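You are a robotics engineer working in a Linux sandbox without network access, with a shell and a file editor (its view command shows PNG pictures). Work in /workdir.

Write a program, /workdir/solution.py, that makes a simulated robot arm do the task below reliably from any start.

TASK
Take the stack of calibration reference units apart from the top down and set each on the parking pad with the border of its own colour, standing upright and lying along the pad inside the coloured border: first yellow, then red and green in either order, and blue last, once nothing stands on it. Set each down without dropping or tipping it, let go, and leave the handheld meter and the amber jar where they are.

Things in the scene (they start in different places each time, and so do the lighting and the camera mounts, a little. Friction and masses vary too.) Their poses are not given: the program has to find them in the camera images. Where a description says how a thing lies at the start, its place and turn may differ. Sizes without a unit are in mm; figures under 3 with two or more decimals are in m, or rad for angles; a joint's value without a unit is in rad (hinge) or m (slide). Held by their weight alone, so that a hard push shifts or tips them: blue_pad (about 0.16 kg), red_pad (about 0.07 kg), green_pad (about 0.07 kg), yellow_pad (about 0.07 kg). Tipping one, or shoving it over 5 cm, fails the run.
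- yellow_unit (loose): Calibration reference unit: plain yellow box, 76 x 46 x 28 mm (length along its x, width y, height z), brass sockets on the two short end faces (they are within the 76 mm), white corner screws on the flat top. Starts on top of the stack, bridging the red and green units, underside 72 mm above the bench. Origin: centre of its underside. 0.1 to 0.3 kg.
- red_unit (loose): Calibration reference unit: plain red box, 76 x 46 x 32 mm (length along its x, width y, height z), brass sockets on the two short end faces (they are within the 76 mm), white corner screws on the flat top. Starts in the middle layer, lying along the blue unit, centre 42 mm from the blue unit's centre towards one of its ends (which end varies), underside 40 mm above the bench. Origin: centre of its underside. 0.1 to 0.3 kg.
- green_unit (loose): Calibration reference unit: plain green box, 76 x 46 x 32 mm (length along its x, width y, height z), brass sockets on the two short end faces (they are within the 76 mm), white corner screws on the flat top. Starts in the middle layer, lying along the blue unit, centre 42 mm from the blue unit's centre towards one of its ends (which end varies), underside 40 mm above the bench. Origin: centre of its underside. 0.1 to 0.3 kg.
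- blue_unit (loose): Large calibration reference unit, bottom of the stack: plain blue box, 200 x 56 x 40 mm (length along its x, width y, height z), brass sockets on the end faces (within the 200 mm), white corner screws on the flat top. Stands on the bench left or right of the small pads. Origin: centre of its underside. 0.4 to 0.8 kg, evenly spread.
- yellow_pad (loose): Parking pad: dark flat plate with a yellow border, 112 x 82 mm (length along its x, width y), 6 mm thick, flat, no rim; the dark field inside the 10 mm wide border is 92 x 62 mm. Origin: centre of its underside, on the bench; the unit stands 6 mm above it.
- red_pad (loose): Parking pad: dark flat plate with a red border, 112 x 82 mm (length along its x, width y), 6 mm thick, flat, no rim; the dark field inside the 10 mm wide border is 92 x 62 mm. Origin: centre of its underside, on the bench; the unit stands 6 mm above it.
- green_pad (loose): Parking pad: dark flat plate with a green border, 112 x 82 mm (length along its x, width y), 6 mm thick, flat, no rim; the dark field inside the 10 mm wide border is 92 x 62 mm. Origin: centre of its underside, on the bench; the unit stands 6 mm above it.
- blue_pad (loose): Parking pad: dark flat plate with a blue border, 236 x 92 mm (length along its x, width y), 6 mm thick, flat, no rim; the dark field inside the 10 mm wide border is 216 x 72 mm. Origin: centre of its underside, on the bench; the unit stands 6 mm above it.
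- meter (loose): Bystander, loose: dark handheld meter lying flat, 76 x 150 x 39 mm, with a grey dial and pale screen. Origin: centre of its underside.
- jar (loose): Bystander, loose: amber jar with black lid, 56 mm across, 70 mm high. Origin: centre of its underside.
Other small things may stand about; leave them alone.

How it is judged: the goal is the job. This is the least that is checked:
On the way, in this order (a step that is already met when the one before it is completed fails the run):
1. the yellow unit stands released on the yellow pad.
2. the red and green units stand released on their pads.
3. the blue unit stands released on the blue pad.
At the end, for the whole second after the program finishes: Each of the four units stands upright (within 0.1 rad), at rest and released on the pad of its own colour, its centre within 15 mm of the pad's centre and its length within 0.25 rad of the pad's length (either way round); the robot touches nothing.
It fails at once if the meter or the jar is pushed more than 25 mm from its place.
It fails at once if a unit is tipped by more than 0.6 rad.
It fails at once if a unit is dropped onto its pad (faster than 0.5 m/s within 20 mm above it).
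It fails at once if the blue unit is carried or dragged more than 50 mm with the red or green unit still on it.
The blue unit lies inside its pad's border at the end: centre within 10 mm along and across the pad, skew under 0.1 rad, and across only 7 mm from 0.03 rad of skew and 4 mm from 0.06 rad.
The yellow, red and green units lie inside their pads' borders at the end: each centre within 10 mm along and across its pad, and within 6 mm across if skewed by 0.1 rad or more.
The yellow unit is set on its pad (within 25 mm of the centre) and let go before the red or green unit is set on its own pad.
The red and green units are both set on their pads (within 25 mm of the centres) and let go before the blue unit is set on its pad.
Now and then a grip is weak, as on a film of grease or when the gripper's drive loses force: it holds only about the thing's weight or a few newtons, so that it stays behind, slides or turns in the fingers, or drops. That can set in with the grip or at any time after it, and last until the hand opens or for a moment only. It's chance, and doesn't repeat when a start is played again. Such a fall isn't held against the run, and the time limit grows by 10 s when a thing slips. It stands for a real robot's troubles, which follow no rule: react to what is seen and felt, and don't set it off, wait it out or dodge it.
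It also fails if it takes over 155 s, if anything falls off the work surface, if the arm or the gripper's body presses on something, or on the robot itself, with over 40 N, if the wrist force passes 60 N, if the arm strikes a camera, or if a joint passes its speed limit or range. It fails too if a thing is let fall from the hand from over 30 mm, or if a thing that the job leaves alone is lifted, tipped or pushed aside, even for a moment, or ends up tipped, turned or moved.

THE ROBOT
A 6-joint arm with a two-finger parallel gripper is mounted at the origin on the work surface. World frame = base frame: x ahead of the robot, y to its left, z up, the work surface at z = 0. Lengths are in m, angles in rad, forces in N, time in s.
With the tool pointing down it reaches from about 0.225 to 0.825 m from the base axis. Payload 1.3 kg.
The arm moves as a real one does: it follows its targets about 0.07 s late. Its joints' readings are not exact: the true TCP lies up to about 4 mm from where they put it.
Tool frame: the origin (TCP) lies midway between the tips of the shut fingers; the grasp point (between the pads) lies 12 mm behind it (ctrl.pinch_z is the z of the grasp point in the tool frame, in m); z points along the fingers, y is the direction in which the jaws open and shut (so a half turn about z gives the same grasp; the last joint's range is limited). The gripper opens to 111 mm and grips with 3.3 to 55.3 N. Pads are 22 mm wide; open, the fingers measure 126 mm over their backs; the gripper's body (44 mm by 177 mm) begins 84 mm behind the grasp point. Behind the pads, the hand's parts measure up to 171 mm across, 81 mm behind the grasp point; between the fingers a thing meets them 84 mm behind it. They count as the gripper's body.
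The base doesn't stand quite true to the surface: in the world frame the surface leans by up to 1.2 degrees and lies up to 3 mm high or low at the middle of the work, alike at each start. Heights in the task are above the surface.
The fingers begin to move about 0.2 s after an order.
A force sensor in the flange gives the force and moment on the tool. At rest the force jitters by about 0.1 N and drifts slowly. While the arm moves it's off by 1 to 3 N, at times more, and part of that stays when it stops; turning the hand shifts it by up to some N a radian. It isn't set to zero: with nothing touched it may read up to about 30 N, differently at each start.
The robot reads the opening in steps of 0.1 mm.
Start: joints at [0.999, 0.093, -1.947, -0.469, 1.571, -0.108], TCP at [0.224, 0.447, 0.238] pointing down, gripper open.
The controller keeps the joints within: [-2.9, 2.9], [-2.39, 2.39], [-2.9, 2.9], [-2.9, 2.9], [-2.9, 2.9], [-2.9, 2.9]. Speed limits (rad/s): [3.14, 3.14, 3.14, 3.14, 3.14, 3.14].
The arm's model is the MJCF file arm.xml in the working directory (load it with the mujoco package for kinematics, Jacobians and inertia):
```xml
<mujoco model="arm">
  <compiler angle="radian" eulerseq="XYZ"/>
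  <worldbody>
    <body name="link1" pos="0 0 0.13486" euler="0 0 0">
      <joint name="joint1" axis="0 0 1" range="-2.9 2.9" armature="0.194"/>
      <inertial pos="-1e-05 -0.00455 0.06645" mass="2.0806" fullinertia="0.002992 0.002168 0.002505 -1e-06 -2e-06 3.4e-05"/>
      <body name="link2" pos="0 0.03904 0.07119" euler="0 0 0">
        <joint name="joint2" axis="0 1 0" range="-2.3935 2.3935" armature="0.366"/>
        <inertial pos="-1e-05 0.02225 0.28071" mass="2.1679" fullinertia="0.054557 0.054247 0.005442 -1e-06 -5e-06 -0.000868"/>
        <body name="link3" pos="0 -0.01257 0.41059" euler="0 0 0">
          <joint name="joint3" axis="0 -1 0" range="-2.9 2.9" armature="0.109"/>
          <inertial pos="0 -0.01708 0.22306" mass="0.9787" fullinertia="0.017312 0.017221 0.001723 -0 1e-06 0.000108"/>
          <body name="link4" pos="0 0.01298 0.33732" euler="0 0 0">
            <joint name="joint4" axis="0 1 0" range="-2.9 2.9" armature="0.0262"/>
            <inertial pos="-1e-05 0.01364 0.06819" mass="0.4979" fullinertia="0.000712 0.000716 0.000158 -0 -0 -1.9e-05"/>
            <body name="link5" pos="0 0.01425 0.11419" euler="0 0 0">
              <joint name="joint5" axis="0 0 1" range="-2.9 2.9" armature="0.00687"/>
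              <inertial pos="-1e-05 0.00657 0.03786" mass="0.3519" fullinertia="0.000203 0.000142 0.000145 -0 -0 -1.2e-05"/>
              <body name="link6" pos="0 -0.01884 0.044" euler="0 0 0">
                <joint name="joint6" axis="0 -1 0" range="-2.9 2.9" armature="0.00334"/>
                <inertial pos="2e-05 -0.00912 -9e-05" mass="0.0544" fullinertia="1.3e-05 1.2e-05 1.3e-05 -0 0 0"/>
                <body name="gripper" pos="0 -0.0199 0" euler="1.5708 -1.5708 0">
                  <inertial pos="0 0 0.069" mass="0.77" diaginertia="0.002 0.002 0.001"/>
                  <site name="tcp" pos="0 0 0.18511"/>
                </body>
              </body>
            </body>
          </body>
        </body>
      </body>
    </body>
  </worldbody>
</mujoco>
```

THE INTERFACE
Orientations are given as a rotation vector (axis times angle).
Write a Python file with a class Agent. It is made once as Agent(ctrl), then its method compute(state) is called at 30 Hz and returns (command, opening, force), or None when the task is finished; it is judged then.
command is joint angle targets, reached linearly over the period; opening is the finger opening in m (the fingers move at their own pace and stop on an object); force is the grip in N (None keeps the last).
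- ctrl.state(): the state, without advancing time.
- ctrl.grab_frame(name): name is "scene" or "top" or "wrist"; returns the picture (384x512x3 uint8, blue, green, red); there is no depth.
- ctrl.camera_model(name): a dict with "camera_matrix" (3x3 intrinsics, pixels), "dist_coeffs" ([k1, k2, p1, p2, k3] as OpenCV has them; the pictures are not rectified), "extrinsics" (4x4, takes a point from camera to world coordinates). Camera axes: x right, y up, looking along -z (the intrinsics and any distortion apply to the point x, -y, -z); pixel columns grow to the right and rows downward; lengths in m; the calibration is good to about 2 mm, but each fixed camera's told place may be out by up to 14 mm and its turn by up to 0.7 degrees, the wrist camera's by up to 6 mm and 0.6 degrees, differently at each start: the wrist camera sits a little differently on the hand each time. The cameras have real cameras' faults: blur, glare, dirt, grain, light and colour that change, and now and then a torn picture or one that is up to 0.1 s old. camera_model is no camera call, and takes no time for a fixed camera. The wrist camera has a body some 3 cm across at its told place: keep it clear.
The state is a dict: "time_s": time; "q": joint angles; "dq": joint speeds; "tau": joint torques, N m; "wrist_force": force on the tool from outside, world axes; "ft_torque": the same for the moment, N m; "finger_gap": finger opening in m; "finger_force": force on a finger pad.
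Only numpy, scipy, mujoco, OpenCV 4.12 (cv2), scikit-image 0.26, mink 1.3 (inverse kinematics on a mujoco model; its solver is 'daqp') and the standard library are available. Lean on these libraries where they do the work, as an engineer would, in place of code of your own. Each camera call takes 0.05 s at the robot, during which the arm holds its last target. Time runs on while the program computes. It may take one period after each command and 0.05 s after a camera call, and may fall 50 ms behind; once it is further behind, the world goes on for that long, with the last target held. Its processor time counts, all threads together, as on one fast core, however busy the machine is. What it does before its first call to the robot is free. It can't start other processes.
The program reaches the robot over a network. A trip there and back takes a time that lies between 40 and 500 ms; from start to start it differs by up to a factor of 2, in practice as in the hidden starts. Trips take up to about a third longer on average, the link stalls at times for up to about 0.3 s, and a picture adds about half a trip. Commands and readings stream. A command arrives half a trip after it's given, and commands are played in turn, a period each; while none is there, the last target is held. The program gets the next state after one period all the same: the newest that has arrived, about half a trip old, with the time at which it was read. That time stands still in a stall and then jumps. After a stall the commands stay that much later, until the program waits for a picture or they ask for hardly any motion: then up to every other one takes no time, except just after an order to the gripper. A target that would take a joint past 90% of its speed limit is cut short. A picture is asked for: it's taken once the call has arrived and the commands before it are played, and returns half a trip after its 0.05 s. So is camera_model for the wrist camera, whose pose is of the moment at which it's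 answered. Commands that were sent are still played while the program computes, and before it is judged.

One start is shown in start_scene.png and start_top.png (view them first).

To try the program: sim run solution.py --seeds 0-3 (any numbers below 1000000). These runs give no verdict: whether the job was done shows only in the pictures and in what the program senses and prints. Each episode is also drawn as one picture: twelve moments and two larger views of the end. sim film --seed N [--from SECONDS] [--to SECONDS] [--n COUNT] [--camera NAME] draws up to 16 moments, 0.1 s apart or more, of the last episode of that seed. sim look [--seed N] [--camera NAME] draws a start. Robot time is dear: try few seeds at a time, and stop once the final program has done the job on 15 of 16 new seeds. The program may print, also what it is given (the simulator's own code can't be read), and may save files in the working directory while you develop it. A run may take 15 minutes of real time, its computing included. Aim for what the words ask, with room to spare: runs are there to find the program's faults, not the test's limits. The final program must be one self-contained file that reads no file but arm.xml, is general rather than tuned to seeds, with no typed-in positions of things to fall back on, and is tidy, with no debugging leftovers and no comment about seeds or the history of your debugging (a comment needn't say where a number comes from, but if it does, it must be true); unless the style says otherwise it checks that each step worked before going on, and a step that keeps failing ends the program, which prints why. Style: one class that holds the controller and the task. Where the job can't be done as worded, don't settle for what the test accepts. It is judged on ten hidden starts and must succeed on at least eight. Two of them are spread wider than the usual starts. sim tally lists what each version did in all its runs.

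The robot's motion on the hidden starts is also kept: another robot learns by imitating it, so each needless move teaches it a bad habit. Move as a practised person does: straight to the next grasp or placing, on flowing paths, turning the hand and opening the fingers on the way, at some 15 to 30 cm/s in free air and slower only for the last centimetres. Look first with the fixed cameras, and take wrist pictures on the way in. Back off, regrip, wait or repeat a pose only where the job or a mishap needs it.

```bash
cd /workdir; ls -la; sim --help; nproc; python3 -V
```

View /workdir/start_scene.png

View /workdir/start_top.png

```text
total 772
drwxr-xr-x  3 agent agent   4096 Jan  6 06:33 .
drwxr-xr-x 23 root  root    4096 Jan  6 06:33 ..
-rw-r--r--  1 agent agent   2086 Jan  1  1970 arm.xml
drwxr-xr-x  2 agent agent   4096 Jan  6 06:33 pics
-rw-r--r--  1 agent agent 483758 Jan  1  1970 start_scene.png
-rw-r--r--  1 agent agent 283167 Jan  1  1970 start_top.png
usage: sim [-h] {run,look,film,tally} ...

positional arguments:
  {run,look,film,tally}

options:
  -h, --help            show this help message and exit
4
Python 3.13.15
```

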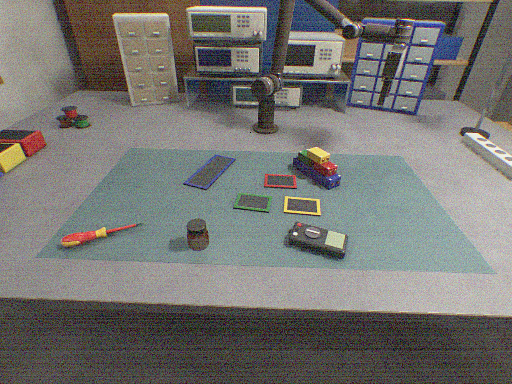

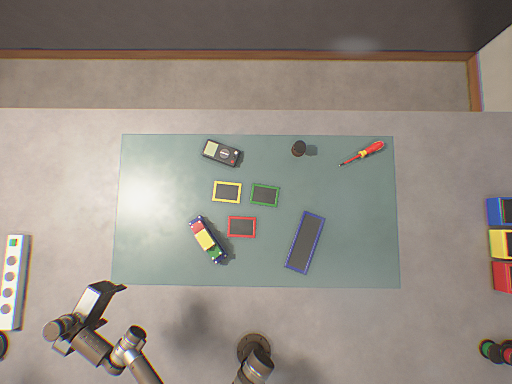

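```bash
cd /workdir; sim run --help; sim look --help; sim film --help; sim tally --help; ls pics; for s in 1 2 3; do sim look --seed $s --camera top; done; sim look --seed 1 --camera wrist; ls pics
```

```text
usage: sim run [-h] [--seeds SEEDS] [--film] program

positional arguments:
  program

options:
  -h, --help     show this help message and exit
  --seeds SEEDS
  --film
usage: sim look [-h] [--seed SEED] [--camera CAMERA]

options:
  -h, --help       show this help message and exit
  --seed SEED
  --camera CAMERA
usage: sim film [-h] [--seed SEED] [--from START] [--to STOP] [--n N]
                [--camera CAMERA]

options:
  -h, --help       show this help message and exit
  --seed SEED
  --from START
  --to STOP
  --n N
  --camera CAMERA
usage: sim tally [-h] [program]

positional arguments:
  program

options:
  -h, --help  show this help message and exit
picture: /workdir/pics/look_1.png
picture: /workdir/pics/look_2.png
picture: /workdir/pics/look_3.png
picture: /workdir/pics/look_4.png
look_1.png
look_2.png
look_3.png
look_4.png
```

View /workdir/pics/look_1.png

View /workdir/pics/look_2.png

View /workdir/pics/look_3.png

View /workdir/pics/look_4.png

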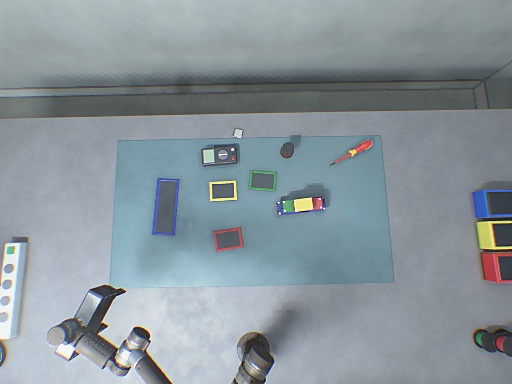

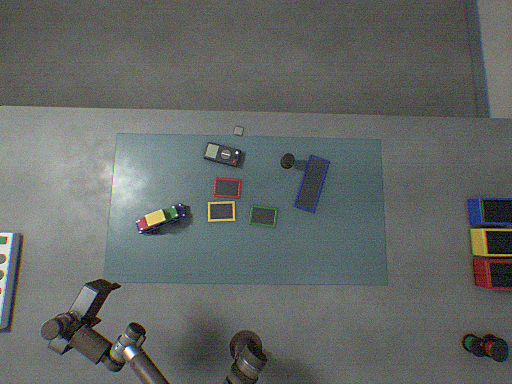

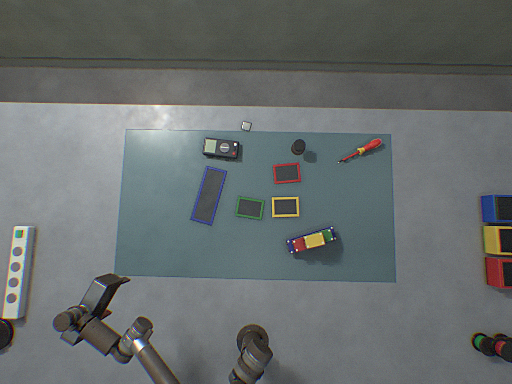

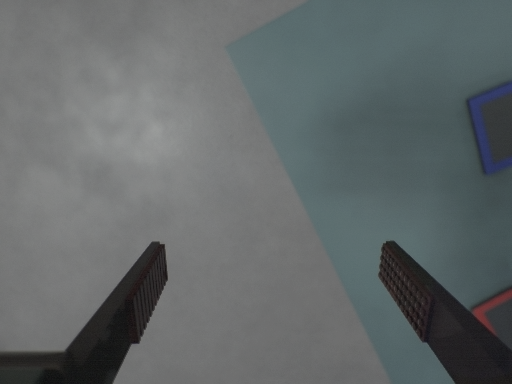

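```bash
cd /workdir; mkdir -p dev data; cat > dev/probe.py <<'E'
import numpy as np, cv2, pickle, time, os
class Agent:
    def __init__(s, ctrl):
        s.c=ctrl; s.n=0
        print([a for a in dir(ctrl) if not a.startswith('_')], ctrl.pinch_z)
        d={}
        st=ctrl.state(); print(st); d['st']=st
        for n in ['top','scene','wrist']:
            d[n+'_m']=ctrl.camera_model(n); print(n, ctrl.state()['time_s'])
            d[n]=[]
            for i in range(2):
                d[n].append(ctrl.grab_frame(n)); print(n, ctrl.state()['time_s'])
        d['st2']=ctrl.state()
        for n in ['top','scene','wrist']: print(n,d[n+'_m'])
        pickle.dump(d,open('/workdir/data/p_%d.pkl'%int(abs(d['top_m']['extrinsics'][0][3])*1e7),'wb'))
    def compute(s,st):
        s.n+=1
        if s.n<6: print(st['time_s'], st['q'], st['wrist_force'],st['finger_gap'])
        if s.n>6: return None
        return st['q'],0.111,20
E
sim run dev/probe.py --seeds 0-1; ls data
```

```text
seed 0: ran (3.33 s)
  peaks (forces smoothed over 0.04 s; joint_speed as a share of its limit): {'wrist_N': 0.81, 'joint_speed': 0.06}
  printed:
    ['Unreachable', 'camera_model', 'grab_frame', 'pinch_z', 'state'] -0.0115
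    {'time_s': 0.0, 'q': array([ 1.00369846,  0.09282982, -1.95408155, -0.45966244,  1.57650654,
           -0.1076223 ]), 'dq': array([-4.55460251e-04, -8.25542296e-04, -7.47227697e-04, -2.39279692e-05,
            3.02243781e-03,  8.88345990e-06]), 'tau': array([-1.23940199e-01, -1.62678497e+01,  8.00199346e+00, -1.61520364e+00,
            2.34431521e-04,  1.31371589e-02]), 'wrist_force': array([  7.59583078,  14.6702711 , -24.5772378 ]), 'ft_torque': array([ 0.34684669, -0.44524451, -0.1575805 ]), 'finger_force': 0.0, 'finger_gap': 0.111066}
    top 0.0
    top 0.1833
    top 0.4333
    scene 0.4333
    scene 0.7167
    scene 0.9667
    wrist 1.1167
    wrist 1.4
    wrist 1.6667
    top {'camera_matrix': array([[293.08 ,   0.   , 257.484],
           [  0.   , 293.168, 186.324],
           [  0.   ,   0.   ,   1.   ]]), 'dist_coeffs': array([-0.0326 ,  0.03686, -0.00016, -0.00024, -0.01284]), 'extrinsics': array([[-1.30004183e-02,  9.90453484e-01, -1.37232963e-01,
             4.78321710e-01],
           [-9.99915114e-01, -1.29965526e-02,  9.24223684e-04,
            -3.66600344e-02],
           [-8.68154855e-04,  1.37233329e-01,  9.90538369e-01,
             1.20506347e+00],
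           [ 0.00000000e+00,  0.00000000e+00,  0.00000000e+00,
             1.00000000e+00]])}
    scene {'camera_matrix': array([[293.384,   0.   , 256.524],
           [  0.   , 293.432, 185.292],
           [  0.   ,   0.   ,   1.   ]]), 'dist_coeffs': array([-3.283e-02,  3.659e-02, -2.300e-04,  3.000e-05, -1.260e-02]), 'extrinsics': array([[-0.01443718, -0.57642039,  0.81702576,  1.34186543],
           [ 0.99979914, -0.0196818 ,  0.00378115, -0.01947233],
           [ 0.01390101,  0.81691625,  0.57658877,  0.58468909],
           [ 0.        ,  0.        ,  0.        ,  1.        ]])}
    wrist {'camera_matrix': array([[348.056,   0.   , 253.604],
           [  0.   , 347.136, 194.412],
           [  0.   ,   0.   ,   1.   ]]), 'dist_coeffs': array([-5.113e-02,  5.475e-02, -3.000e-05,  4.200e-04, -1.768e-02]), 'extrinsics': array([[ 0.89654456,  0.41966489,  0.14173651,  0.2433602 ],
           [-0.44288354,  0.85496283,  0.26998653,  0.52710229],
           [-0.00787558, -0.30482772,  0.95237495,  0.39730707],
           [ 0.        ,  0.        ,  0.        ,  1.        ]])}
    1.6667 [ 1.00370361  0.09278394 -1.95409011 -0.45965623  1.57650873 -0.1076214 ] [  7.84786542  14.62381132 -24.66486325] 0.111066
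    1.6833 [ 1.00370454  0.09278433 -1.95408967 -0.45965814  1.57650498 -0.10761877] [  7.53276777  14.90664246 -24.66687791] 0.111066
    1.725 [ 1.00370705  0.09278626 -1.95409047 -0.45966149  1.57650572 -0.10761655] [  7.56076606  14.76299432 -24.76357815] 0.111066
    1.7583 [ 1.00370969  0.09278411 -1.9540868  -0.45966129  1.57650933 -0.10761694] [  7.80465968  14.28525531 -24.64047412] 0.111066
    1.8 [ 1.0037066   0.0927875  -1.95408928 -0.45966064  1.57650959 -0.10761851] [  7.80642708  14.60244793 -24.63361433] 0.111066
seed 1: ran (3.62 s)
  peaks (forces smoothed over 0.04 s; joint_speed as a share of its limit): {'wrist_N': 0.8, 'joint_speed': 0.06}
  printed:
    ['Unreachable', 'camera_model', 'grab_frame', 'pinch_z', 'state'] -0.0115
    {'time_s': 0.0, 'q': array([ 1.00370081,  0.09283196, -1.95408482, -0.45966478,  1.57650721,
           -0.1076161 ]), 'dq': array([-0.00103495, -0.00041704, -0.00062363,  0.00028996,  0.00463498,
            0.00074007]), 'tau': array([ -0.11681771, -16.31091938,   8.01824946,  -1.61032595,
             0.03652905,   0.03058531]), 'wrist_force': array([  2.20428511, -13.93491537,  -6.33620568]), 'ft_torque': array([-0.14209125,  0.06677057, -0.18223382]), 'finger_force': 0.0, 'finger_gap': 0.111066}
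    top 0.0
    top 0.225
    top 0.475
    scene 0.475
    scene 0.85
    scene 1.1583
    wrist 1.3333
    wrist 1.6417
    wrist 1.95
    top {'camera_matrix': array([[293.08 ,   0.   , 257.484],
           [  0.   , 293.168, 186.324],
           [  0.   ,   0.   ,   1.   ]]), 'dist_coeffs': array([-0.0326 ,  0.03686, -0.00016, -0.00024, -0.01284]), 'extrinsics': array([[-0.01980381,  0.98899367, -0.14662651,  0.45113366],
           [-0.99974084, -0.02123538, -0.0082044 , -0.02310115],
           [-0.01122777,  0.14642603,  0.9891579 ,  1.22018967],
           [ 0.        ,  0.        ,  0.        ,  1.        ]])}
    scene {'camera_matrix': array([[293.384,   0.   , 256.524],
           [  0.   , 293.432, 185.292],
           [  0.   ,   0.   ,   1.   ]]), 'dist_coeffs': array([-3.283e-02,  3.659e-02, -2.300e-04,  3.000e-05, -1.260e-02]), 'extrinsics': array([[ 0.02296766, -0.55487252,  0.83161828,  1.34746403],
           [ 0.99964476,  0.00149508, -0.02661067, -0.03844566],
           [ 0.01352219,  0.83193404,  0.55470975,  0.53852575],
           [ 0.        ,  0.        ,  0.        ,  1.        ]])}
    wrist {'camera_matrix': array([[348.056,   0.   , 253.604],
           [  0.   , 347.136, 194.412],
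           [  0.   ,   0.   ,   1.   ]]), 'dist_coeffs': array([-5.113e-02,  5.475e-02, -3.000e-05,  4.200e-04, -1.768e-02]), 'extrinsics': array([[ 0.89654453,  0.41966509,  0.1417361 ,  0.243358  ],
           [-0.44288361,  0.85496296,  0.269986  ,  0.5271044 ],
           [-0.00787541, -0.30482706,  0.95237516,  0.39731547],
           [ 0.        ,  0.        ,  0.        ,  1.        ]])}
    1.95 [ 1.0037044   0.09278585 -1.95408996 -0.45965854  1.57650565 -0.1076165 ] [  2.23521778 -13.78313739  -6.25681967] 0.111066
    1.9833 [ 1.00370917  0.09278715 -1.95409004 -0.45965664  1.57650876 -0.10761844] [  2.16203965 -13.84454967  -6.19180243] 0.111066
    2.0167 [ 1.00371094  0.09278472 -1.95408886 -0.45965983  1.57650618 -0.10761863] [  2.17073472 -13.68347688  -6.0127863 ] 0.111066
    2.05 [ 1.00370228  0.09278375 -1.95408922 -0.45966138  1.576505   -0.10761998] [  2.26709785 -13.57653117  -5.95391356] 0.111066
    2.0583 [ 1.00370457  0.09278599 -1.95408945 -0.45965955  1.57650618 -0.10761614] [  2.04013612 -13.91479982  -6.2623322 ] 0.111066
seed 0 drawn, picture: /workdir/pics/film_2_0.png
seed 1 drawn, picture: /workdir/pics/film_2_1.png
2 run
p_4511336.pkl
p_4783217.pkl
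```

```bash
cd /workdir; mkdir -p data/top; for s in $(seq 0 39); do f=$(sim look --seed $s --camera top | awk '{print $2}'); mv $f data/top/$s.png; done
python3 - <<'E'
import cv2,numpy as np
for k in range(2):
    ims=[cv2.imread(f'/workdir/data/top/{s}.png')[100:310,96:416] for s in range(20*k,20*k+20)]
    cv2.imwrite(f'/workdir/pics/m{k}.png',np.vstack([np.hstack(ims[i*5:i*5+5]) for i in range(4)]))
im=cv2.imread('/workdir/data/top/2.png')[120:290,110:400]
cv2.imwrite('/workdir/pics/z.png',cv2.resize(im,None,fx=5,fy=5,interpolation=cv2.INTER_CUBIC))
E
```

View /workdir/pics/m0.png

View /workdir/pics/m1.png

View /workdir/pics/z.png

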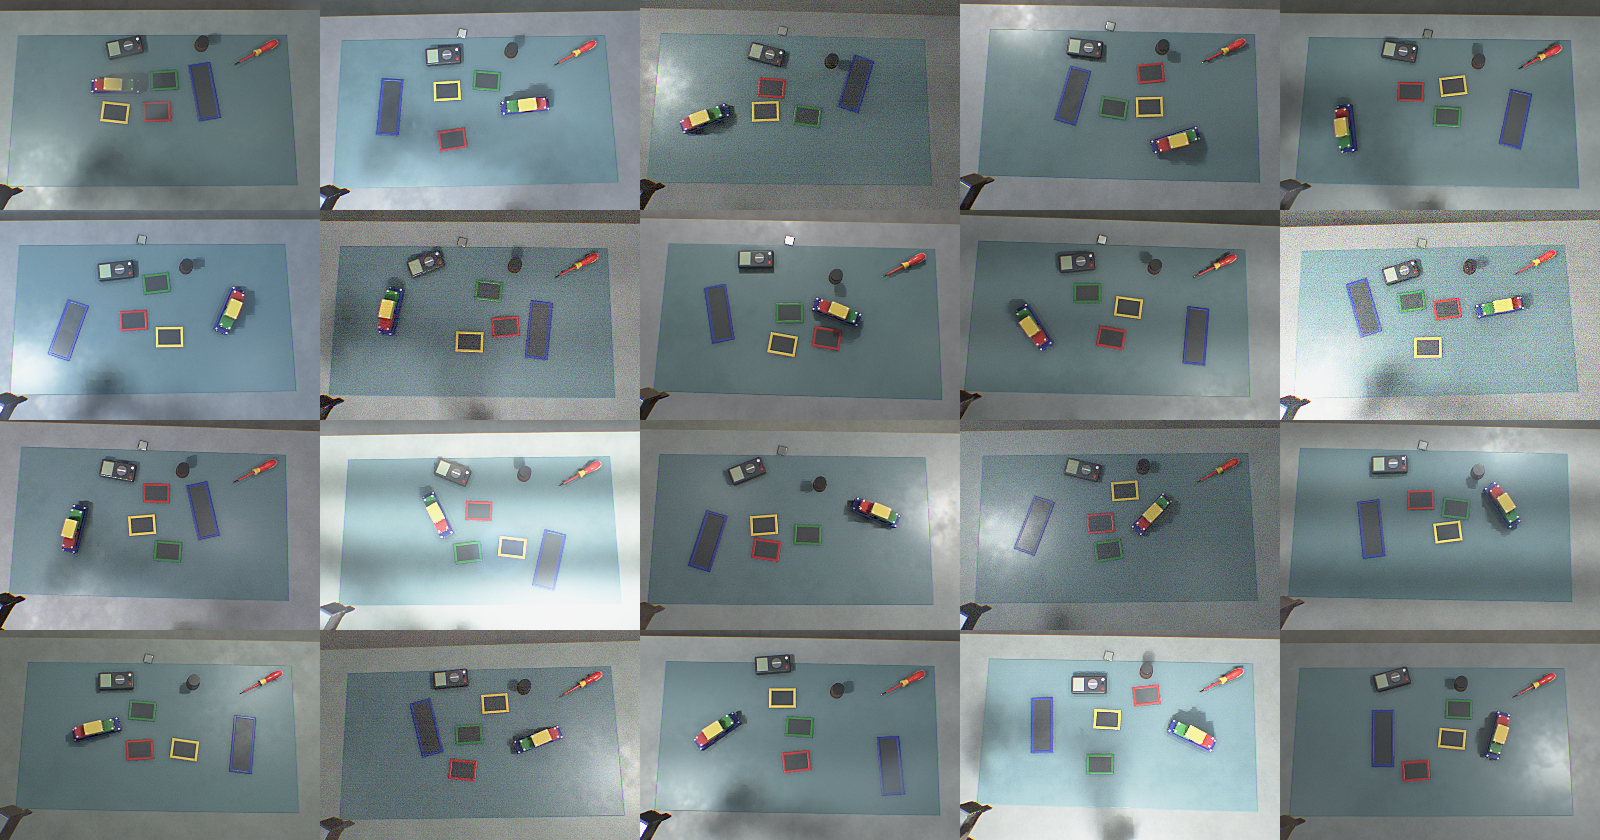

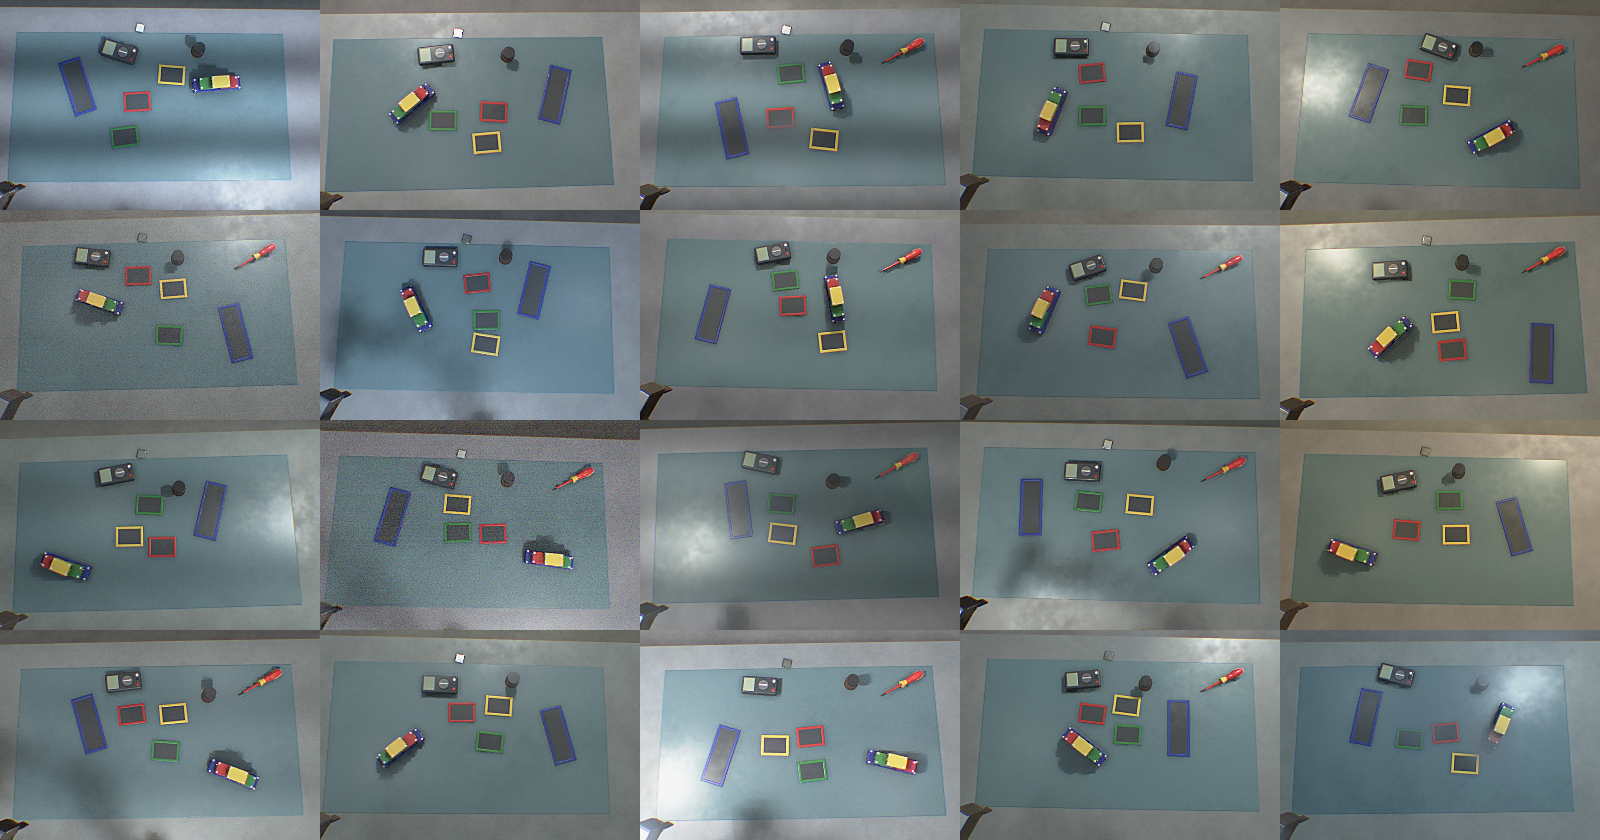

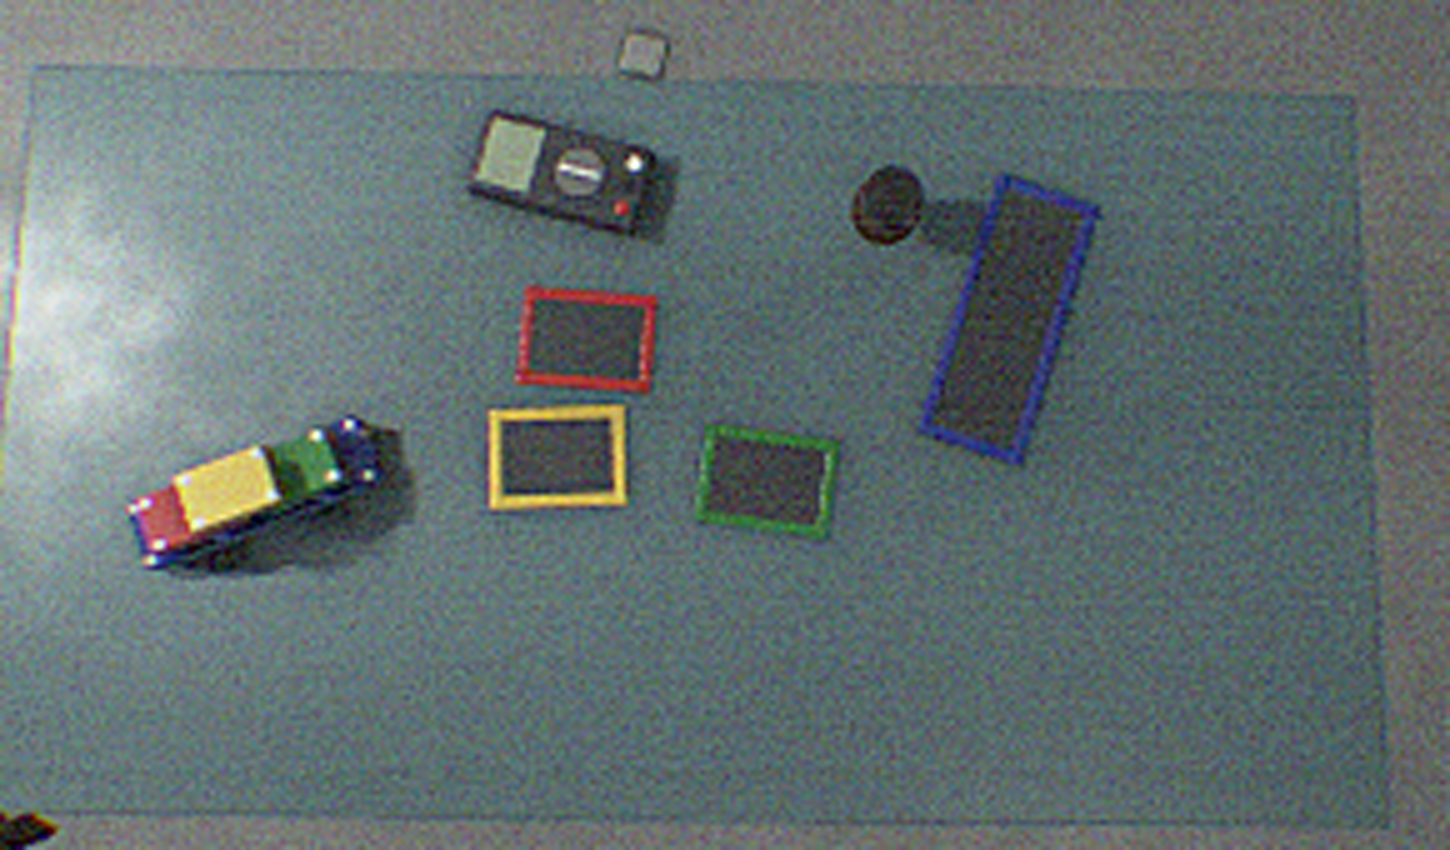

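```bash
cd /workdir; mkdir -p data/wr; for s in $(seq 0 23); do f=$(sim look --seed $s --camera wrist | awk '{print $2}'); mv $f data/wr/$s.png; done
python3 - <<'E'
import cv2,numpy as np,pickle,mujoco
ims=[cv2.resize(cv2.imread(f'/workdir/data/wr/{s}.png'),None,fx=.75,fy=.75,interpolation=cv2.INTER_AREA) for s in range(16)]
cv2.imwrite(f'/workdir/pics/m0.png',np.vstack([np.hstack(ims[i*4:i*4+4]) for i in range(4)]))
r=[]
for s in (1,5):
  im=cv2.imread(f'/workdir/data/wr/{s}.png'); r.append(cv2.resize(np.hstack([im[220:384,40:200],im[220:384,350:510]]),None,fx=4,fy=4,interpolation=cv2.INTER_CUBIC))
cv2.imwrite('/workdir/pics/z.png',(255*(np.vstack(r)/255.)**.6).astype(np.uint8))
d=pickle.load(open('data/p_4511336.pkl','rb'))
m=mujoco.MjModel.from_xml_path('arm.xml');D=mujoco.MjData(m);D.qpos[:]=d['st2']['q'];mujoco.mj_forward(m,D)
T=np.eye(4);T[:3,:3]=D.site_xmat[0].reshape(3,3);T[:3,3]=D.site_xpos[0]
np.set_printoptions(precision=5,suppress=True);print(T);print(np.linalg.inv(T)@d['wrist_m']['extrinsics'])
E
```

View /workdir/pics/m0.png

View /workdir/pics/z.png

```text
[[ 0.44342  0.89621 -0.01364  0.21811]
 [ 0.89618 -0.44356 -0.01078  0.44481]
 [-0.01571 -0.00744 -0.99985  0.23387]
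 [ 0.       0.       0.       1.     ]]
[[ 0.00076  0.95707  0.28984  0.08238]
 [ 1.      -0.00085  0.00018 -0.01509]
 [ 0.00042  0.28984 -0.95708 -0.16466]
 [ 0.       0.       0.       1.     ]]
```

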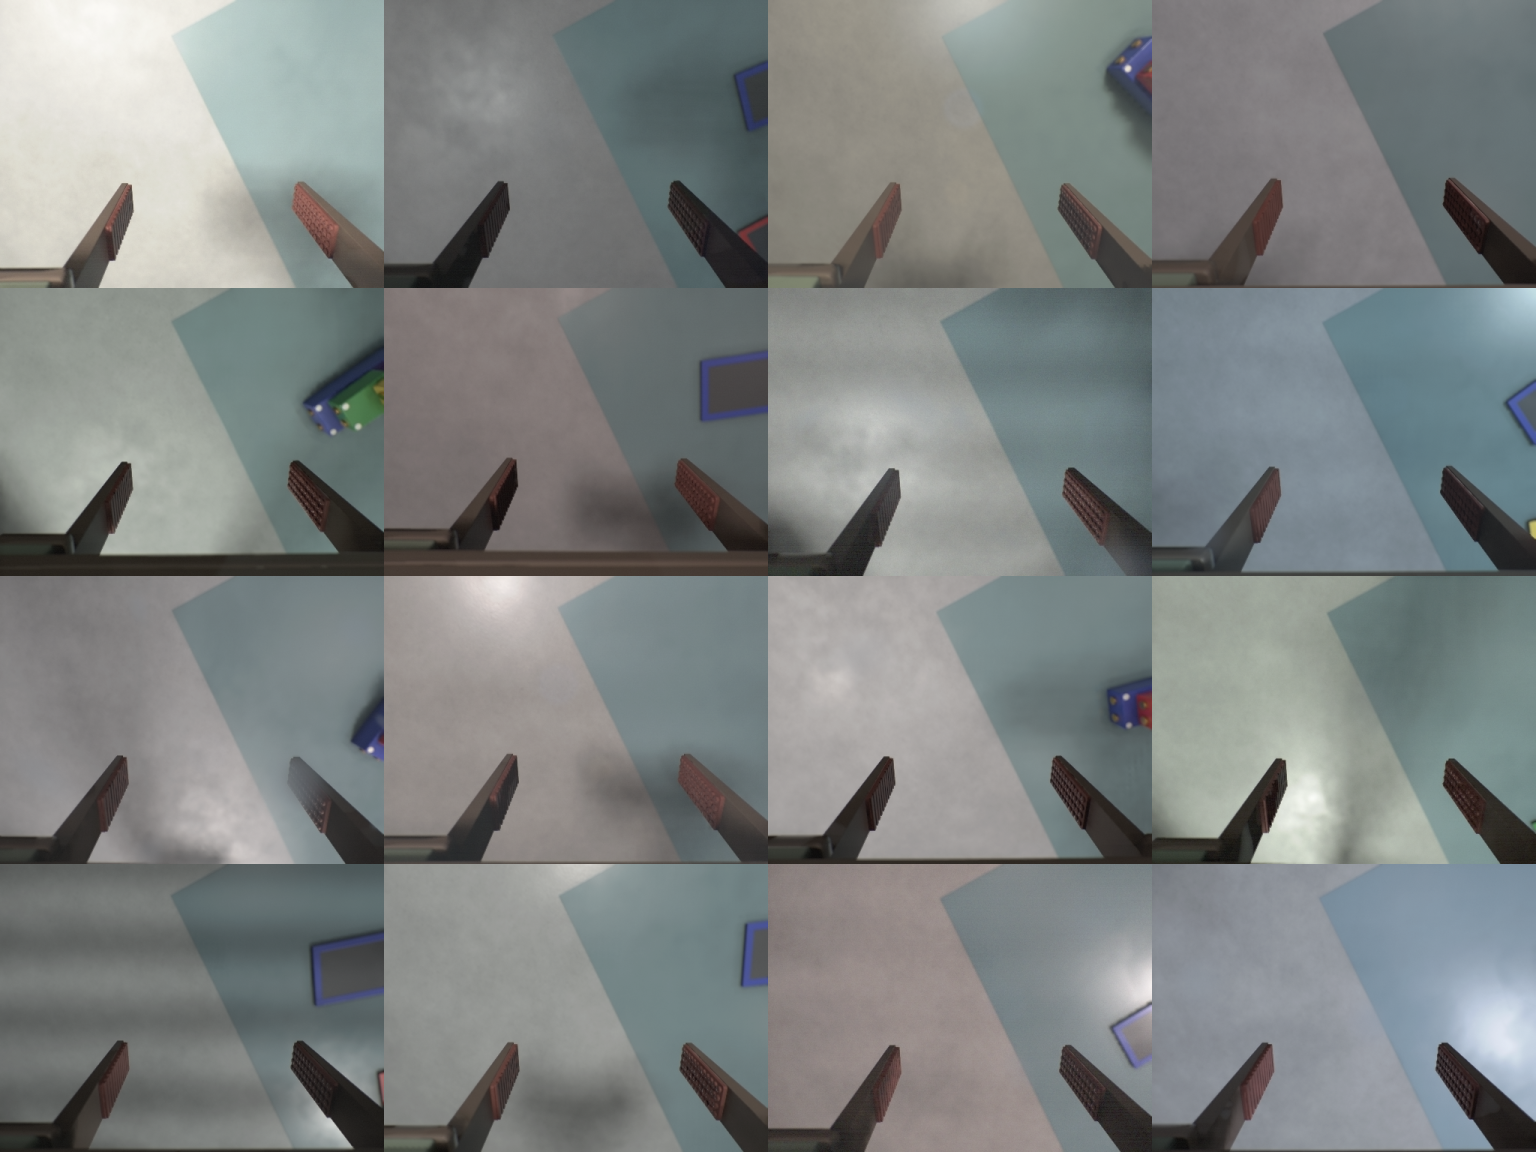

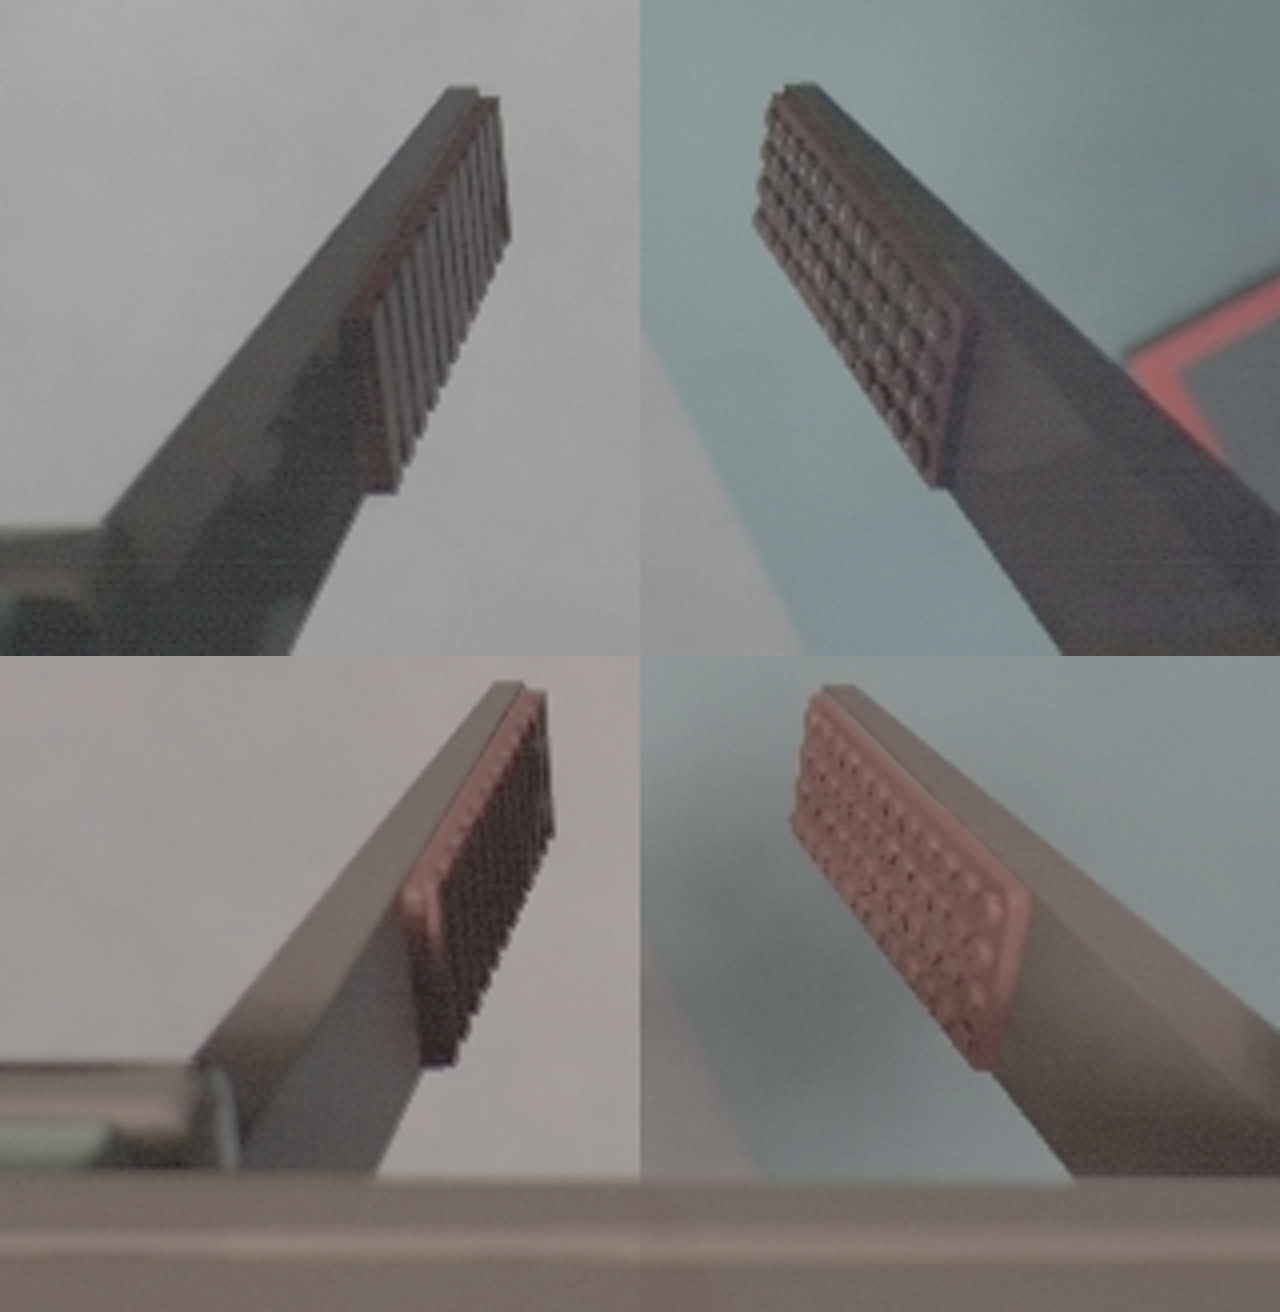

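```bash
cd /workdir; cat > dev/coarse.py <<'E'
import numpy as np, cv2
def tint(img,c):
    b,g,r=np.moveaxis(img,-1,0)
    if c=='red': v=r-g-np.abs(g-b)
    elif c=='yellow': v=np.minimum(r,g)-b-0.5*np.abs(r-g)
    elif c=='green': v=g-np.maximum(r,b)
    else: v=b-g-0.5*np.abs(g-r)
    return np.clip(v/((b+g+r)/3+20),0,0.6)
def project(m,P):
    E=m['extrinsics']; c=(P-E[:3,3])@E[:3,:3]
    x=c[...,0]/-c[...,2]; y=c[...,1]/c[...,2]; k1,k2,p1,p2,k3=m['dist_coeffs']; r=x*x+y*y; f=1+r*(k1+r*(k2+r*k3)); K=m['camera_matrix']
    return np.stack([K[0,0]*(x*f+2*p1*x*y+p2*(r+2*x*x))+K[0,2],K[1,1]*(y*f+p1*(r+2*y*y)+2*p2*x*y)+K[1,2]],-1)
C=0.004
X,Y=np.meshgrid(np.arange(.15,.92,C),np.arange(-.62,.62,C),indexing='ij')
def plan(img,m,z):
    uv=project(m,np.stack([X,Y,X*0+z],-1)).astype(np.float32)
    return cv2.remap(img,uv,None,cv2.INTER_LINEAR)
def rect(L,W,a,n,dx=0):
    u,v=np.mgrid[-n:n+1,-n:n+1]*C; p=u*np.cos(a)+v*np.sin(a)-dx; q=-u*np.sin(a)+v*np.cos(a)
    return (np.clip((L/2-abs(p))/C+.5,0,1)*np.clip((W/2-abs(q))/C+.5,0,1)).astype(np.float32)
def best(t,ks):
    o=[]
    for a,k in ks:
        r=cv2.filter2D(t,-1,k,borderType=cv2.BORDER_CONSTANT); _,v,_,(j,i)=cv2.minMaxLoc(r); o.append((v,X[i,j],Y[i,j],a))
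    return max(o)
def padk(L,W):
    o=[];n=int(np.hypot(L,W)/2/C)+3
    for a in np.arange(0,np.pi,np.pi/(36 if L>.2 else 18)):
        band=rect(L,W,a,n)-rect(L-.02,W-.02,a,n); rest=rect(L+.02,W+.02,a,n)-rect(L+.004,W+.004,a,n)+rect(L-.024,W-.024,a,n)
        o.append((a,band/band.sum()-rest/rest.sum()))
    return o
def boxk(L,W):
    o=[];n=int(np.hypot(L,W)/2/C)+5
    for a in np.arange(0,np.pi,np.pi/18):
        b=rect(L,W,a,n); r=rect(L+.03,W+.03,a,n)-b
        o.append((a,b/b.sum()-r/r.sum()))
    return o
KS,KB,KY=padk(.112,.082),padk(.236,.092),boxk(.076,.046)
def detect(img,m):
    img=img.astype(np.float32); p=plan(img,m,.006); o={}
    for c in ['yellow','red','green','blue']: o[c]=best(tint(p,c),KB if c=='blue' else KS)
    o['stack']=best(tint(plan(img,m,.1),'yellow'),KY)
    return o
if __name__=='__main__':
    import pickle,time
    cv2.setNumThreads(1)
    m=pickle.load(open('data/p_4511336.pkl','rb'))['top_m']; ims=[]
    for s in range(40):
        im=cv2.imread(f'data/top/{s}.png'); t=time.time(); o=detect(im,m); t=time.time()-t
        print(s,'%.2f'%t,' '.join('%s %.2f (%.2f %.2f)'%(k,*v[:3]) for k,v in o.items()))
        for k,(v,x,y,a) in o.items():
            d=np.array([np.cos(a),np.sin(a),0])*.04; c=np.array([x,y,.1 if k=='stack' else .006]); u=project(m,np.array([c-d,c+d])).astype(int)
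            cv2.line(im,tuple(u[0]),tuple(u[1]),{'yellow':(0,255,255),'red':(0,0,255),'green':(0,255,0),'blue':(255,100,0),'stack':(0,0,0)}[k],2)
        ims.append(im[120:280,126:396])
    cv2.imwrite('pics/m0.png',np.vstack([np.hstack(ims[i*5:i*5+5]) for i in range(8)]))
E
python3 dev/coarse.py
```

View /workdir/pics/m0.png

```text
0 0.27 yellow 0.35 (0.53 0.18) red 0.39 (0.53 0.01) green 0.32 (0.66 -0.02) blue 0.43 (0.61 -0.19) stack 0.24 (0.63 0.18)
1 0.27 yellow 0.39 (0.62 0.13) red 0.46 (0.42 0.11) green 0.30 (0.66 -0.03) blue 0.48 (0.56 0.37) stack 0.33 (0.55 -0.19)
2 0.29 yellow 0.38 (0.53 0.14) red 0.46 (0.63 0.12) green 0.35 (0.51 -0.03) blue 0.40 (0.64 -0.24) stack 0.32 (0.51 0.38)
3 0.27 yellow 0.41 (0.55 -0.12) red 0.49 (0.69 -0.14) green 0.36 (0.54 0.02) blue 0.44 (0.60 0.19) stack 0.38 (0.41 -0.22)
4 0.27 yellow 0.37 (0.63 -0.06) red 0.51 (0.61 0.12) green 0.35 (0.51 -0.03) blue 0.47 (0.49 -0.31) stack 0.36 (0.47 0.37)
5 0.28 yellow 0.38 (0.47 -0.04) red 0.47 (0.53 0.11) green 0.29 (0.69 0.01) blue 0.38 (0.50 0.38) stack 0.37 (0.57 -0.29)
6 0.27 yellow 0.34 (0.45 0.04) red 0.48 (0.50 -0.11) green 0.32 (0.66 -0.04) blue 0.43 (0.49 -0.24) stack 0.34 (0.58 0.36)
7 0.28 yellow 0.38 (0.43 0.07) red 0.53 (0.46 -0.11) green 0.36 (0.57 0.04) blue 0.47 (0.57 0.33) stack 0.37 (0.56 -0.16)
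8 0.27 yellow 0.41 (0.59 -0.04) red 0.54 (0.46 0.04) green 0.44 (0.65 0.13) blue 0.40 (0.46 -0.31) stack 0.38 (0.51 0.34)
9 0.27 yellow 0.36 (0.42 0.05) red 0.44 (0.58 -0.03) green 0.30 (0.61 0.11) blue 0.34 (0.59 0.32) stack 0.37 (0.58 -0.25)
10 0.27 yellow 0.37 (0.56 0.07) red 0.53 (0.69 0.01) green 0.30 (0.45 -0.03) blue 0.44 (0.61 -0.18) stack 0.35 (0.54 0.34)
11 0.27 yellow 0.15 (0.46 -0.14) red 0.43 (0.61 0.00) green 0.20 (0.44 0.05) blue 0.24 (0.41 -0.28) stack 0.23 (0.60 0.17)
12 0.27 yellow 0.37 (0.56 0.15) red 0.49 (0.46 0.14) green 0.36 (0.51 -0.03) blue 0.42 (0.50 0.38) stack 0.32 (0.59 -0.32)
13 0.27 yellow 0.36 (0.70 -0.03) red 0.39 (0.57 0.08) green 0.25 (0.45 0.04) blue 0.22 (0.56 0.35) stack 0.34 (0.59 -0.13)
14 0.27 yellow 0.38 (0.53 -0.04) red 0.54 (0.66 0.08) green 0.27 (0.62 -0.07) blue 0.39 (0.55 0.28) stack 0.29 (0.63 -0.26)
15 0.29 yellow 0.39 (0.49 -0.10) red 0.48 (0.49 0.08) green 0.32 (0.66 0.07) blue 0.33 (0.51 -0.34) stack 0.36 (0.58 0.25)
16 0.27 yellow 0.37 (0.69 -0.07) red 0.47 (0.41 0.07) green 0.33 (0.56 0.04) blue 0.43 (0.59 0.22) stack 0.32 (0.53 -0.24)
17 0.30 yellow 0.46 (0.71 0.07) red 0.48 (0.45 0.01) green 0.36 (0.59 -0.00) blue 0.31 (0.42 -0.37) stack 0.34 (0.57 0.33)
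18 0.27 yellow 0.32 (0.62 0.05) red 0.45 (0.72 -0.12) green 0.33 (0.44 0.08) blue 0.47 (0.61 0.32) stack 0.26 (0.54 -0.30)
19 0.28 yellow 0.36 (0.54 -0.05) red 0.49 (0.41 0.10) green 0.32 (0.66 -0.08) blue 0.44 (0.55 0.23) stack 0.29 (0.55 -0.24)
20 0.27 yellow 0.35 (0.68 -0.06) red 0.49 (0.57 0.09) green 0.30 (0.43 0.14) blue 0.47 (0.64 0.34) stack 0.35 (0.63 -0.24)
21 0.27 yellow 0.37 (0.40 -0.03) red 0.50 (0.53 -0.06) green 0.34 (0.49 0.15) blue 0.46 (0.59 -0.32) stack 0.37 (0.56 0.27)
22 0.27 yellow 0.38 (0.41 -0.10) red 0.37 (0.50 0.08) green 0.33 (0.69 0.03) blue 0.41 (0.47 0.28) stack 0.39 (0.63 -0.13)
23 0.28 yellow 0.41 (0.44 -0.04) red 0.46 (0.69 0.11) green 0.40 (0.51 0.11) blue 0.40 (0.57 -0.26) stack 0.35 (0.53 0.27)
24 0.27 yellow 0.39 (0.59 -0.08) red 0.54 (0.71 0.08) green 0.37 (0.51 0.10) blue 0.32 (0.61 0.29) stack 0.41 (0.42 -0.21)
25 0.27 yellow 0.30 (0.67 -0.06) red 0.48 (0.72 0.09) green 0.31 (0.47 -0.04) blue 0.36 (0.47 -0.31) stack 0.32 (0.61 0.24)
26 0.29 yellow 0.35 (0.43 -0.02) red 0.43 (0.69 0.01) green 0.31 (0.53 -0.03) blue 0.48 (0.65 -0.23) stack 0.35 (0.59 0.26)
27 0.27 yellow 0.34 (0.44 -0.14) red 0.52 (0.59 0.02) green 0.33 (0.70 0.06) blue 0.40 (0.57 0.36) stack 0.37 (0.62 -0.15)
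28 0.27 yellow 0.36 (0.66 -0.06) red 0.51 (0.47 0.07) green 0.32 (0.64 0.09) blue 0.42 (0.42 -0.28) stack 0.33 (0.58 0.30)
29 0.27 yellow 0.38 (0.53 -0.02) red 0.50 (0.41 -0.05) green 0.36 (0.66 -0.10) blue 0.38 (0.39 -0.41) stack 0.38 (0.47 0.20)
30 0.27 yellow 0.41 (0.51 0.12) red 0.49 (0.47 -0.01) green 0.33 (0.64 0.04) blue 0.44 (0.61 -0.22) stack 0.38 (0.39 0.37)
31 0.27 yellow 0.35 (0.64 0.09) red 0.52 (0.52 -0.06) green 0.35 (0.53 0.09) blue 0.45 (0.60 0.36) stack 0.36 (0.41 -0.28)
32 0.27 yellow 0.29 (0.52 0.07) red 0.44 (0.43 -0.10) green 0.20 (0.65 0.07) blue 0.20 (0.63 0.25) stack 0.36 (0.56 -0.25)
33 0.27 yellow 0.39 (0.64 -0.09) red 0.45 (0.49 0.06) green 0.37 (0.66 0.13) blue 0.48 (0.64 0.37) stack 0.36 (0.43 -0.21)
34 0.28 yellow 0.39 (0.51 -0.07) red 0.50 (0.54 0.14) green 0.35 (0.66 -0.04) blue 0.30 (0.55 -0.31) stack 0.39 (0.45 0.35)
35 0.29 yellow 0.35 (0.64 -0.06) red 0.45 (0.65 0.12) green 0.31 (0.49 -0.02) blue 0.49 (0.61 0.29) stack 0.37 (0.39 -0.30)
36 0.29 yellow 0.34 (0.67 -0.08) red 0.51 (0.65 0.07) green 0.35 (0.53 -0.04) blue 0.40 (0.55 -0.32) stack 0.34 (0.51 0.32)
37 0.29 yellow 0.40 (0.51 0.10) red 0.46 (0.55 -0.05) green 0.31 (0.41 -0.05) blue 0.34 (0.48 0.32) stack 0.36 (0.44 -0.37)
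38 0.27 yellow 0.41 (0.68 -0.03) red 0.53 (0.65 0.11) green 0.36 (0.56 -0.04) blue 0.42 (0.58 -0.25) stack 0.38 (0.51 0.14)
39 0.28 yellow 0.29 (0.43 -0.10) red 0.22 (0.56 -0.03) green 0.14 (0.54 0.12) blue 0.41 (0.64 0.30) stack 0.27 (0.58 -0.24)
```

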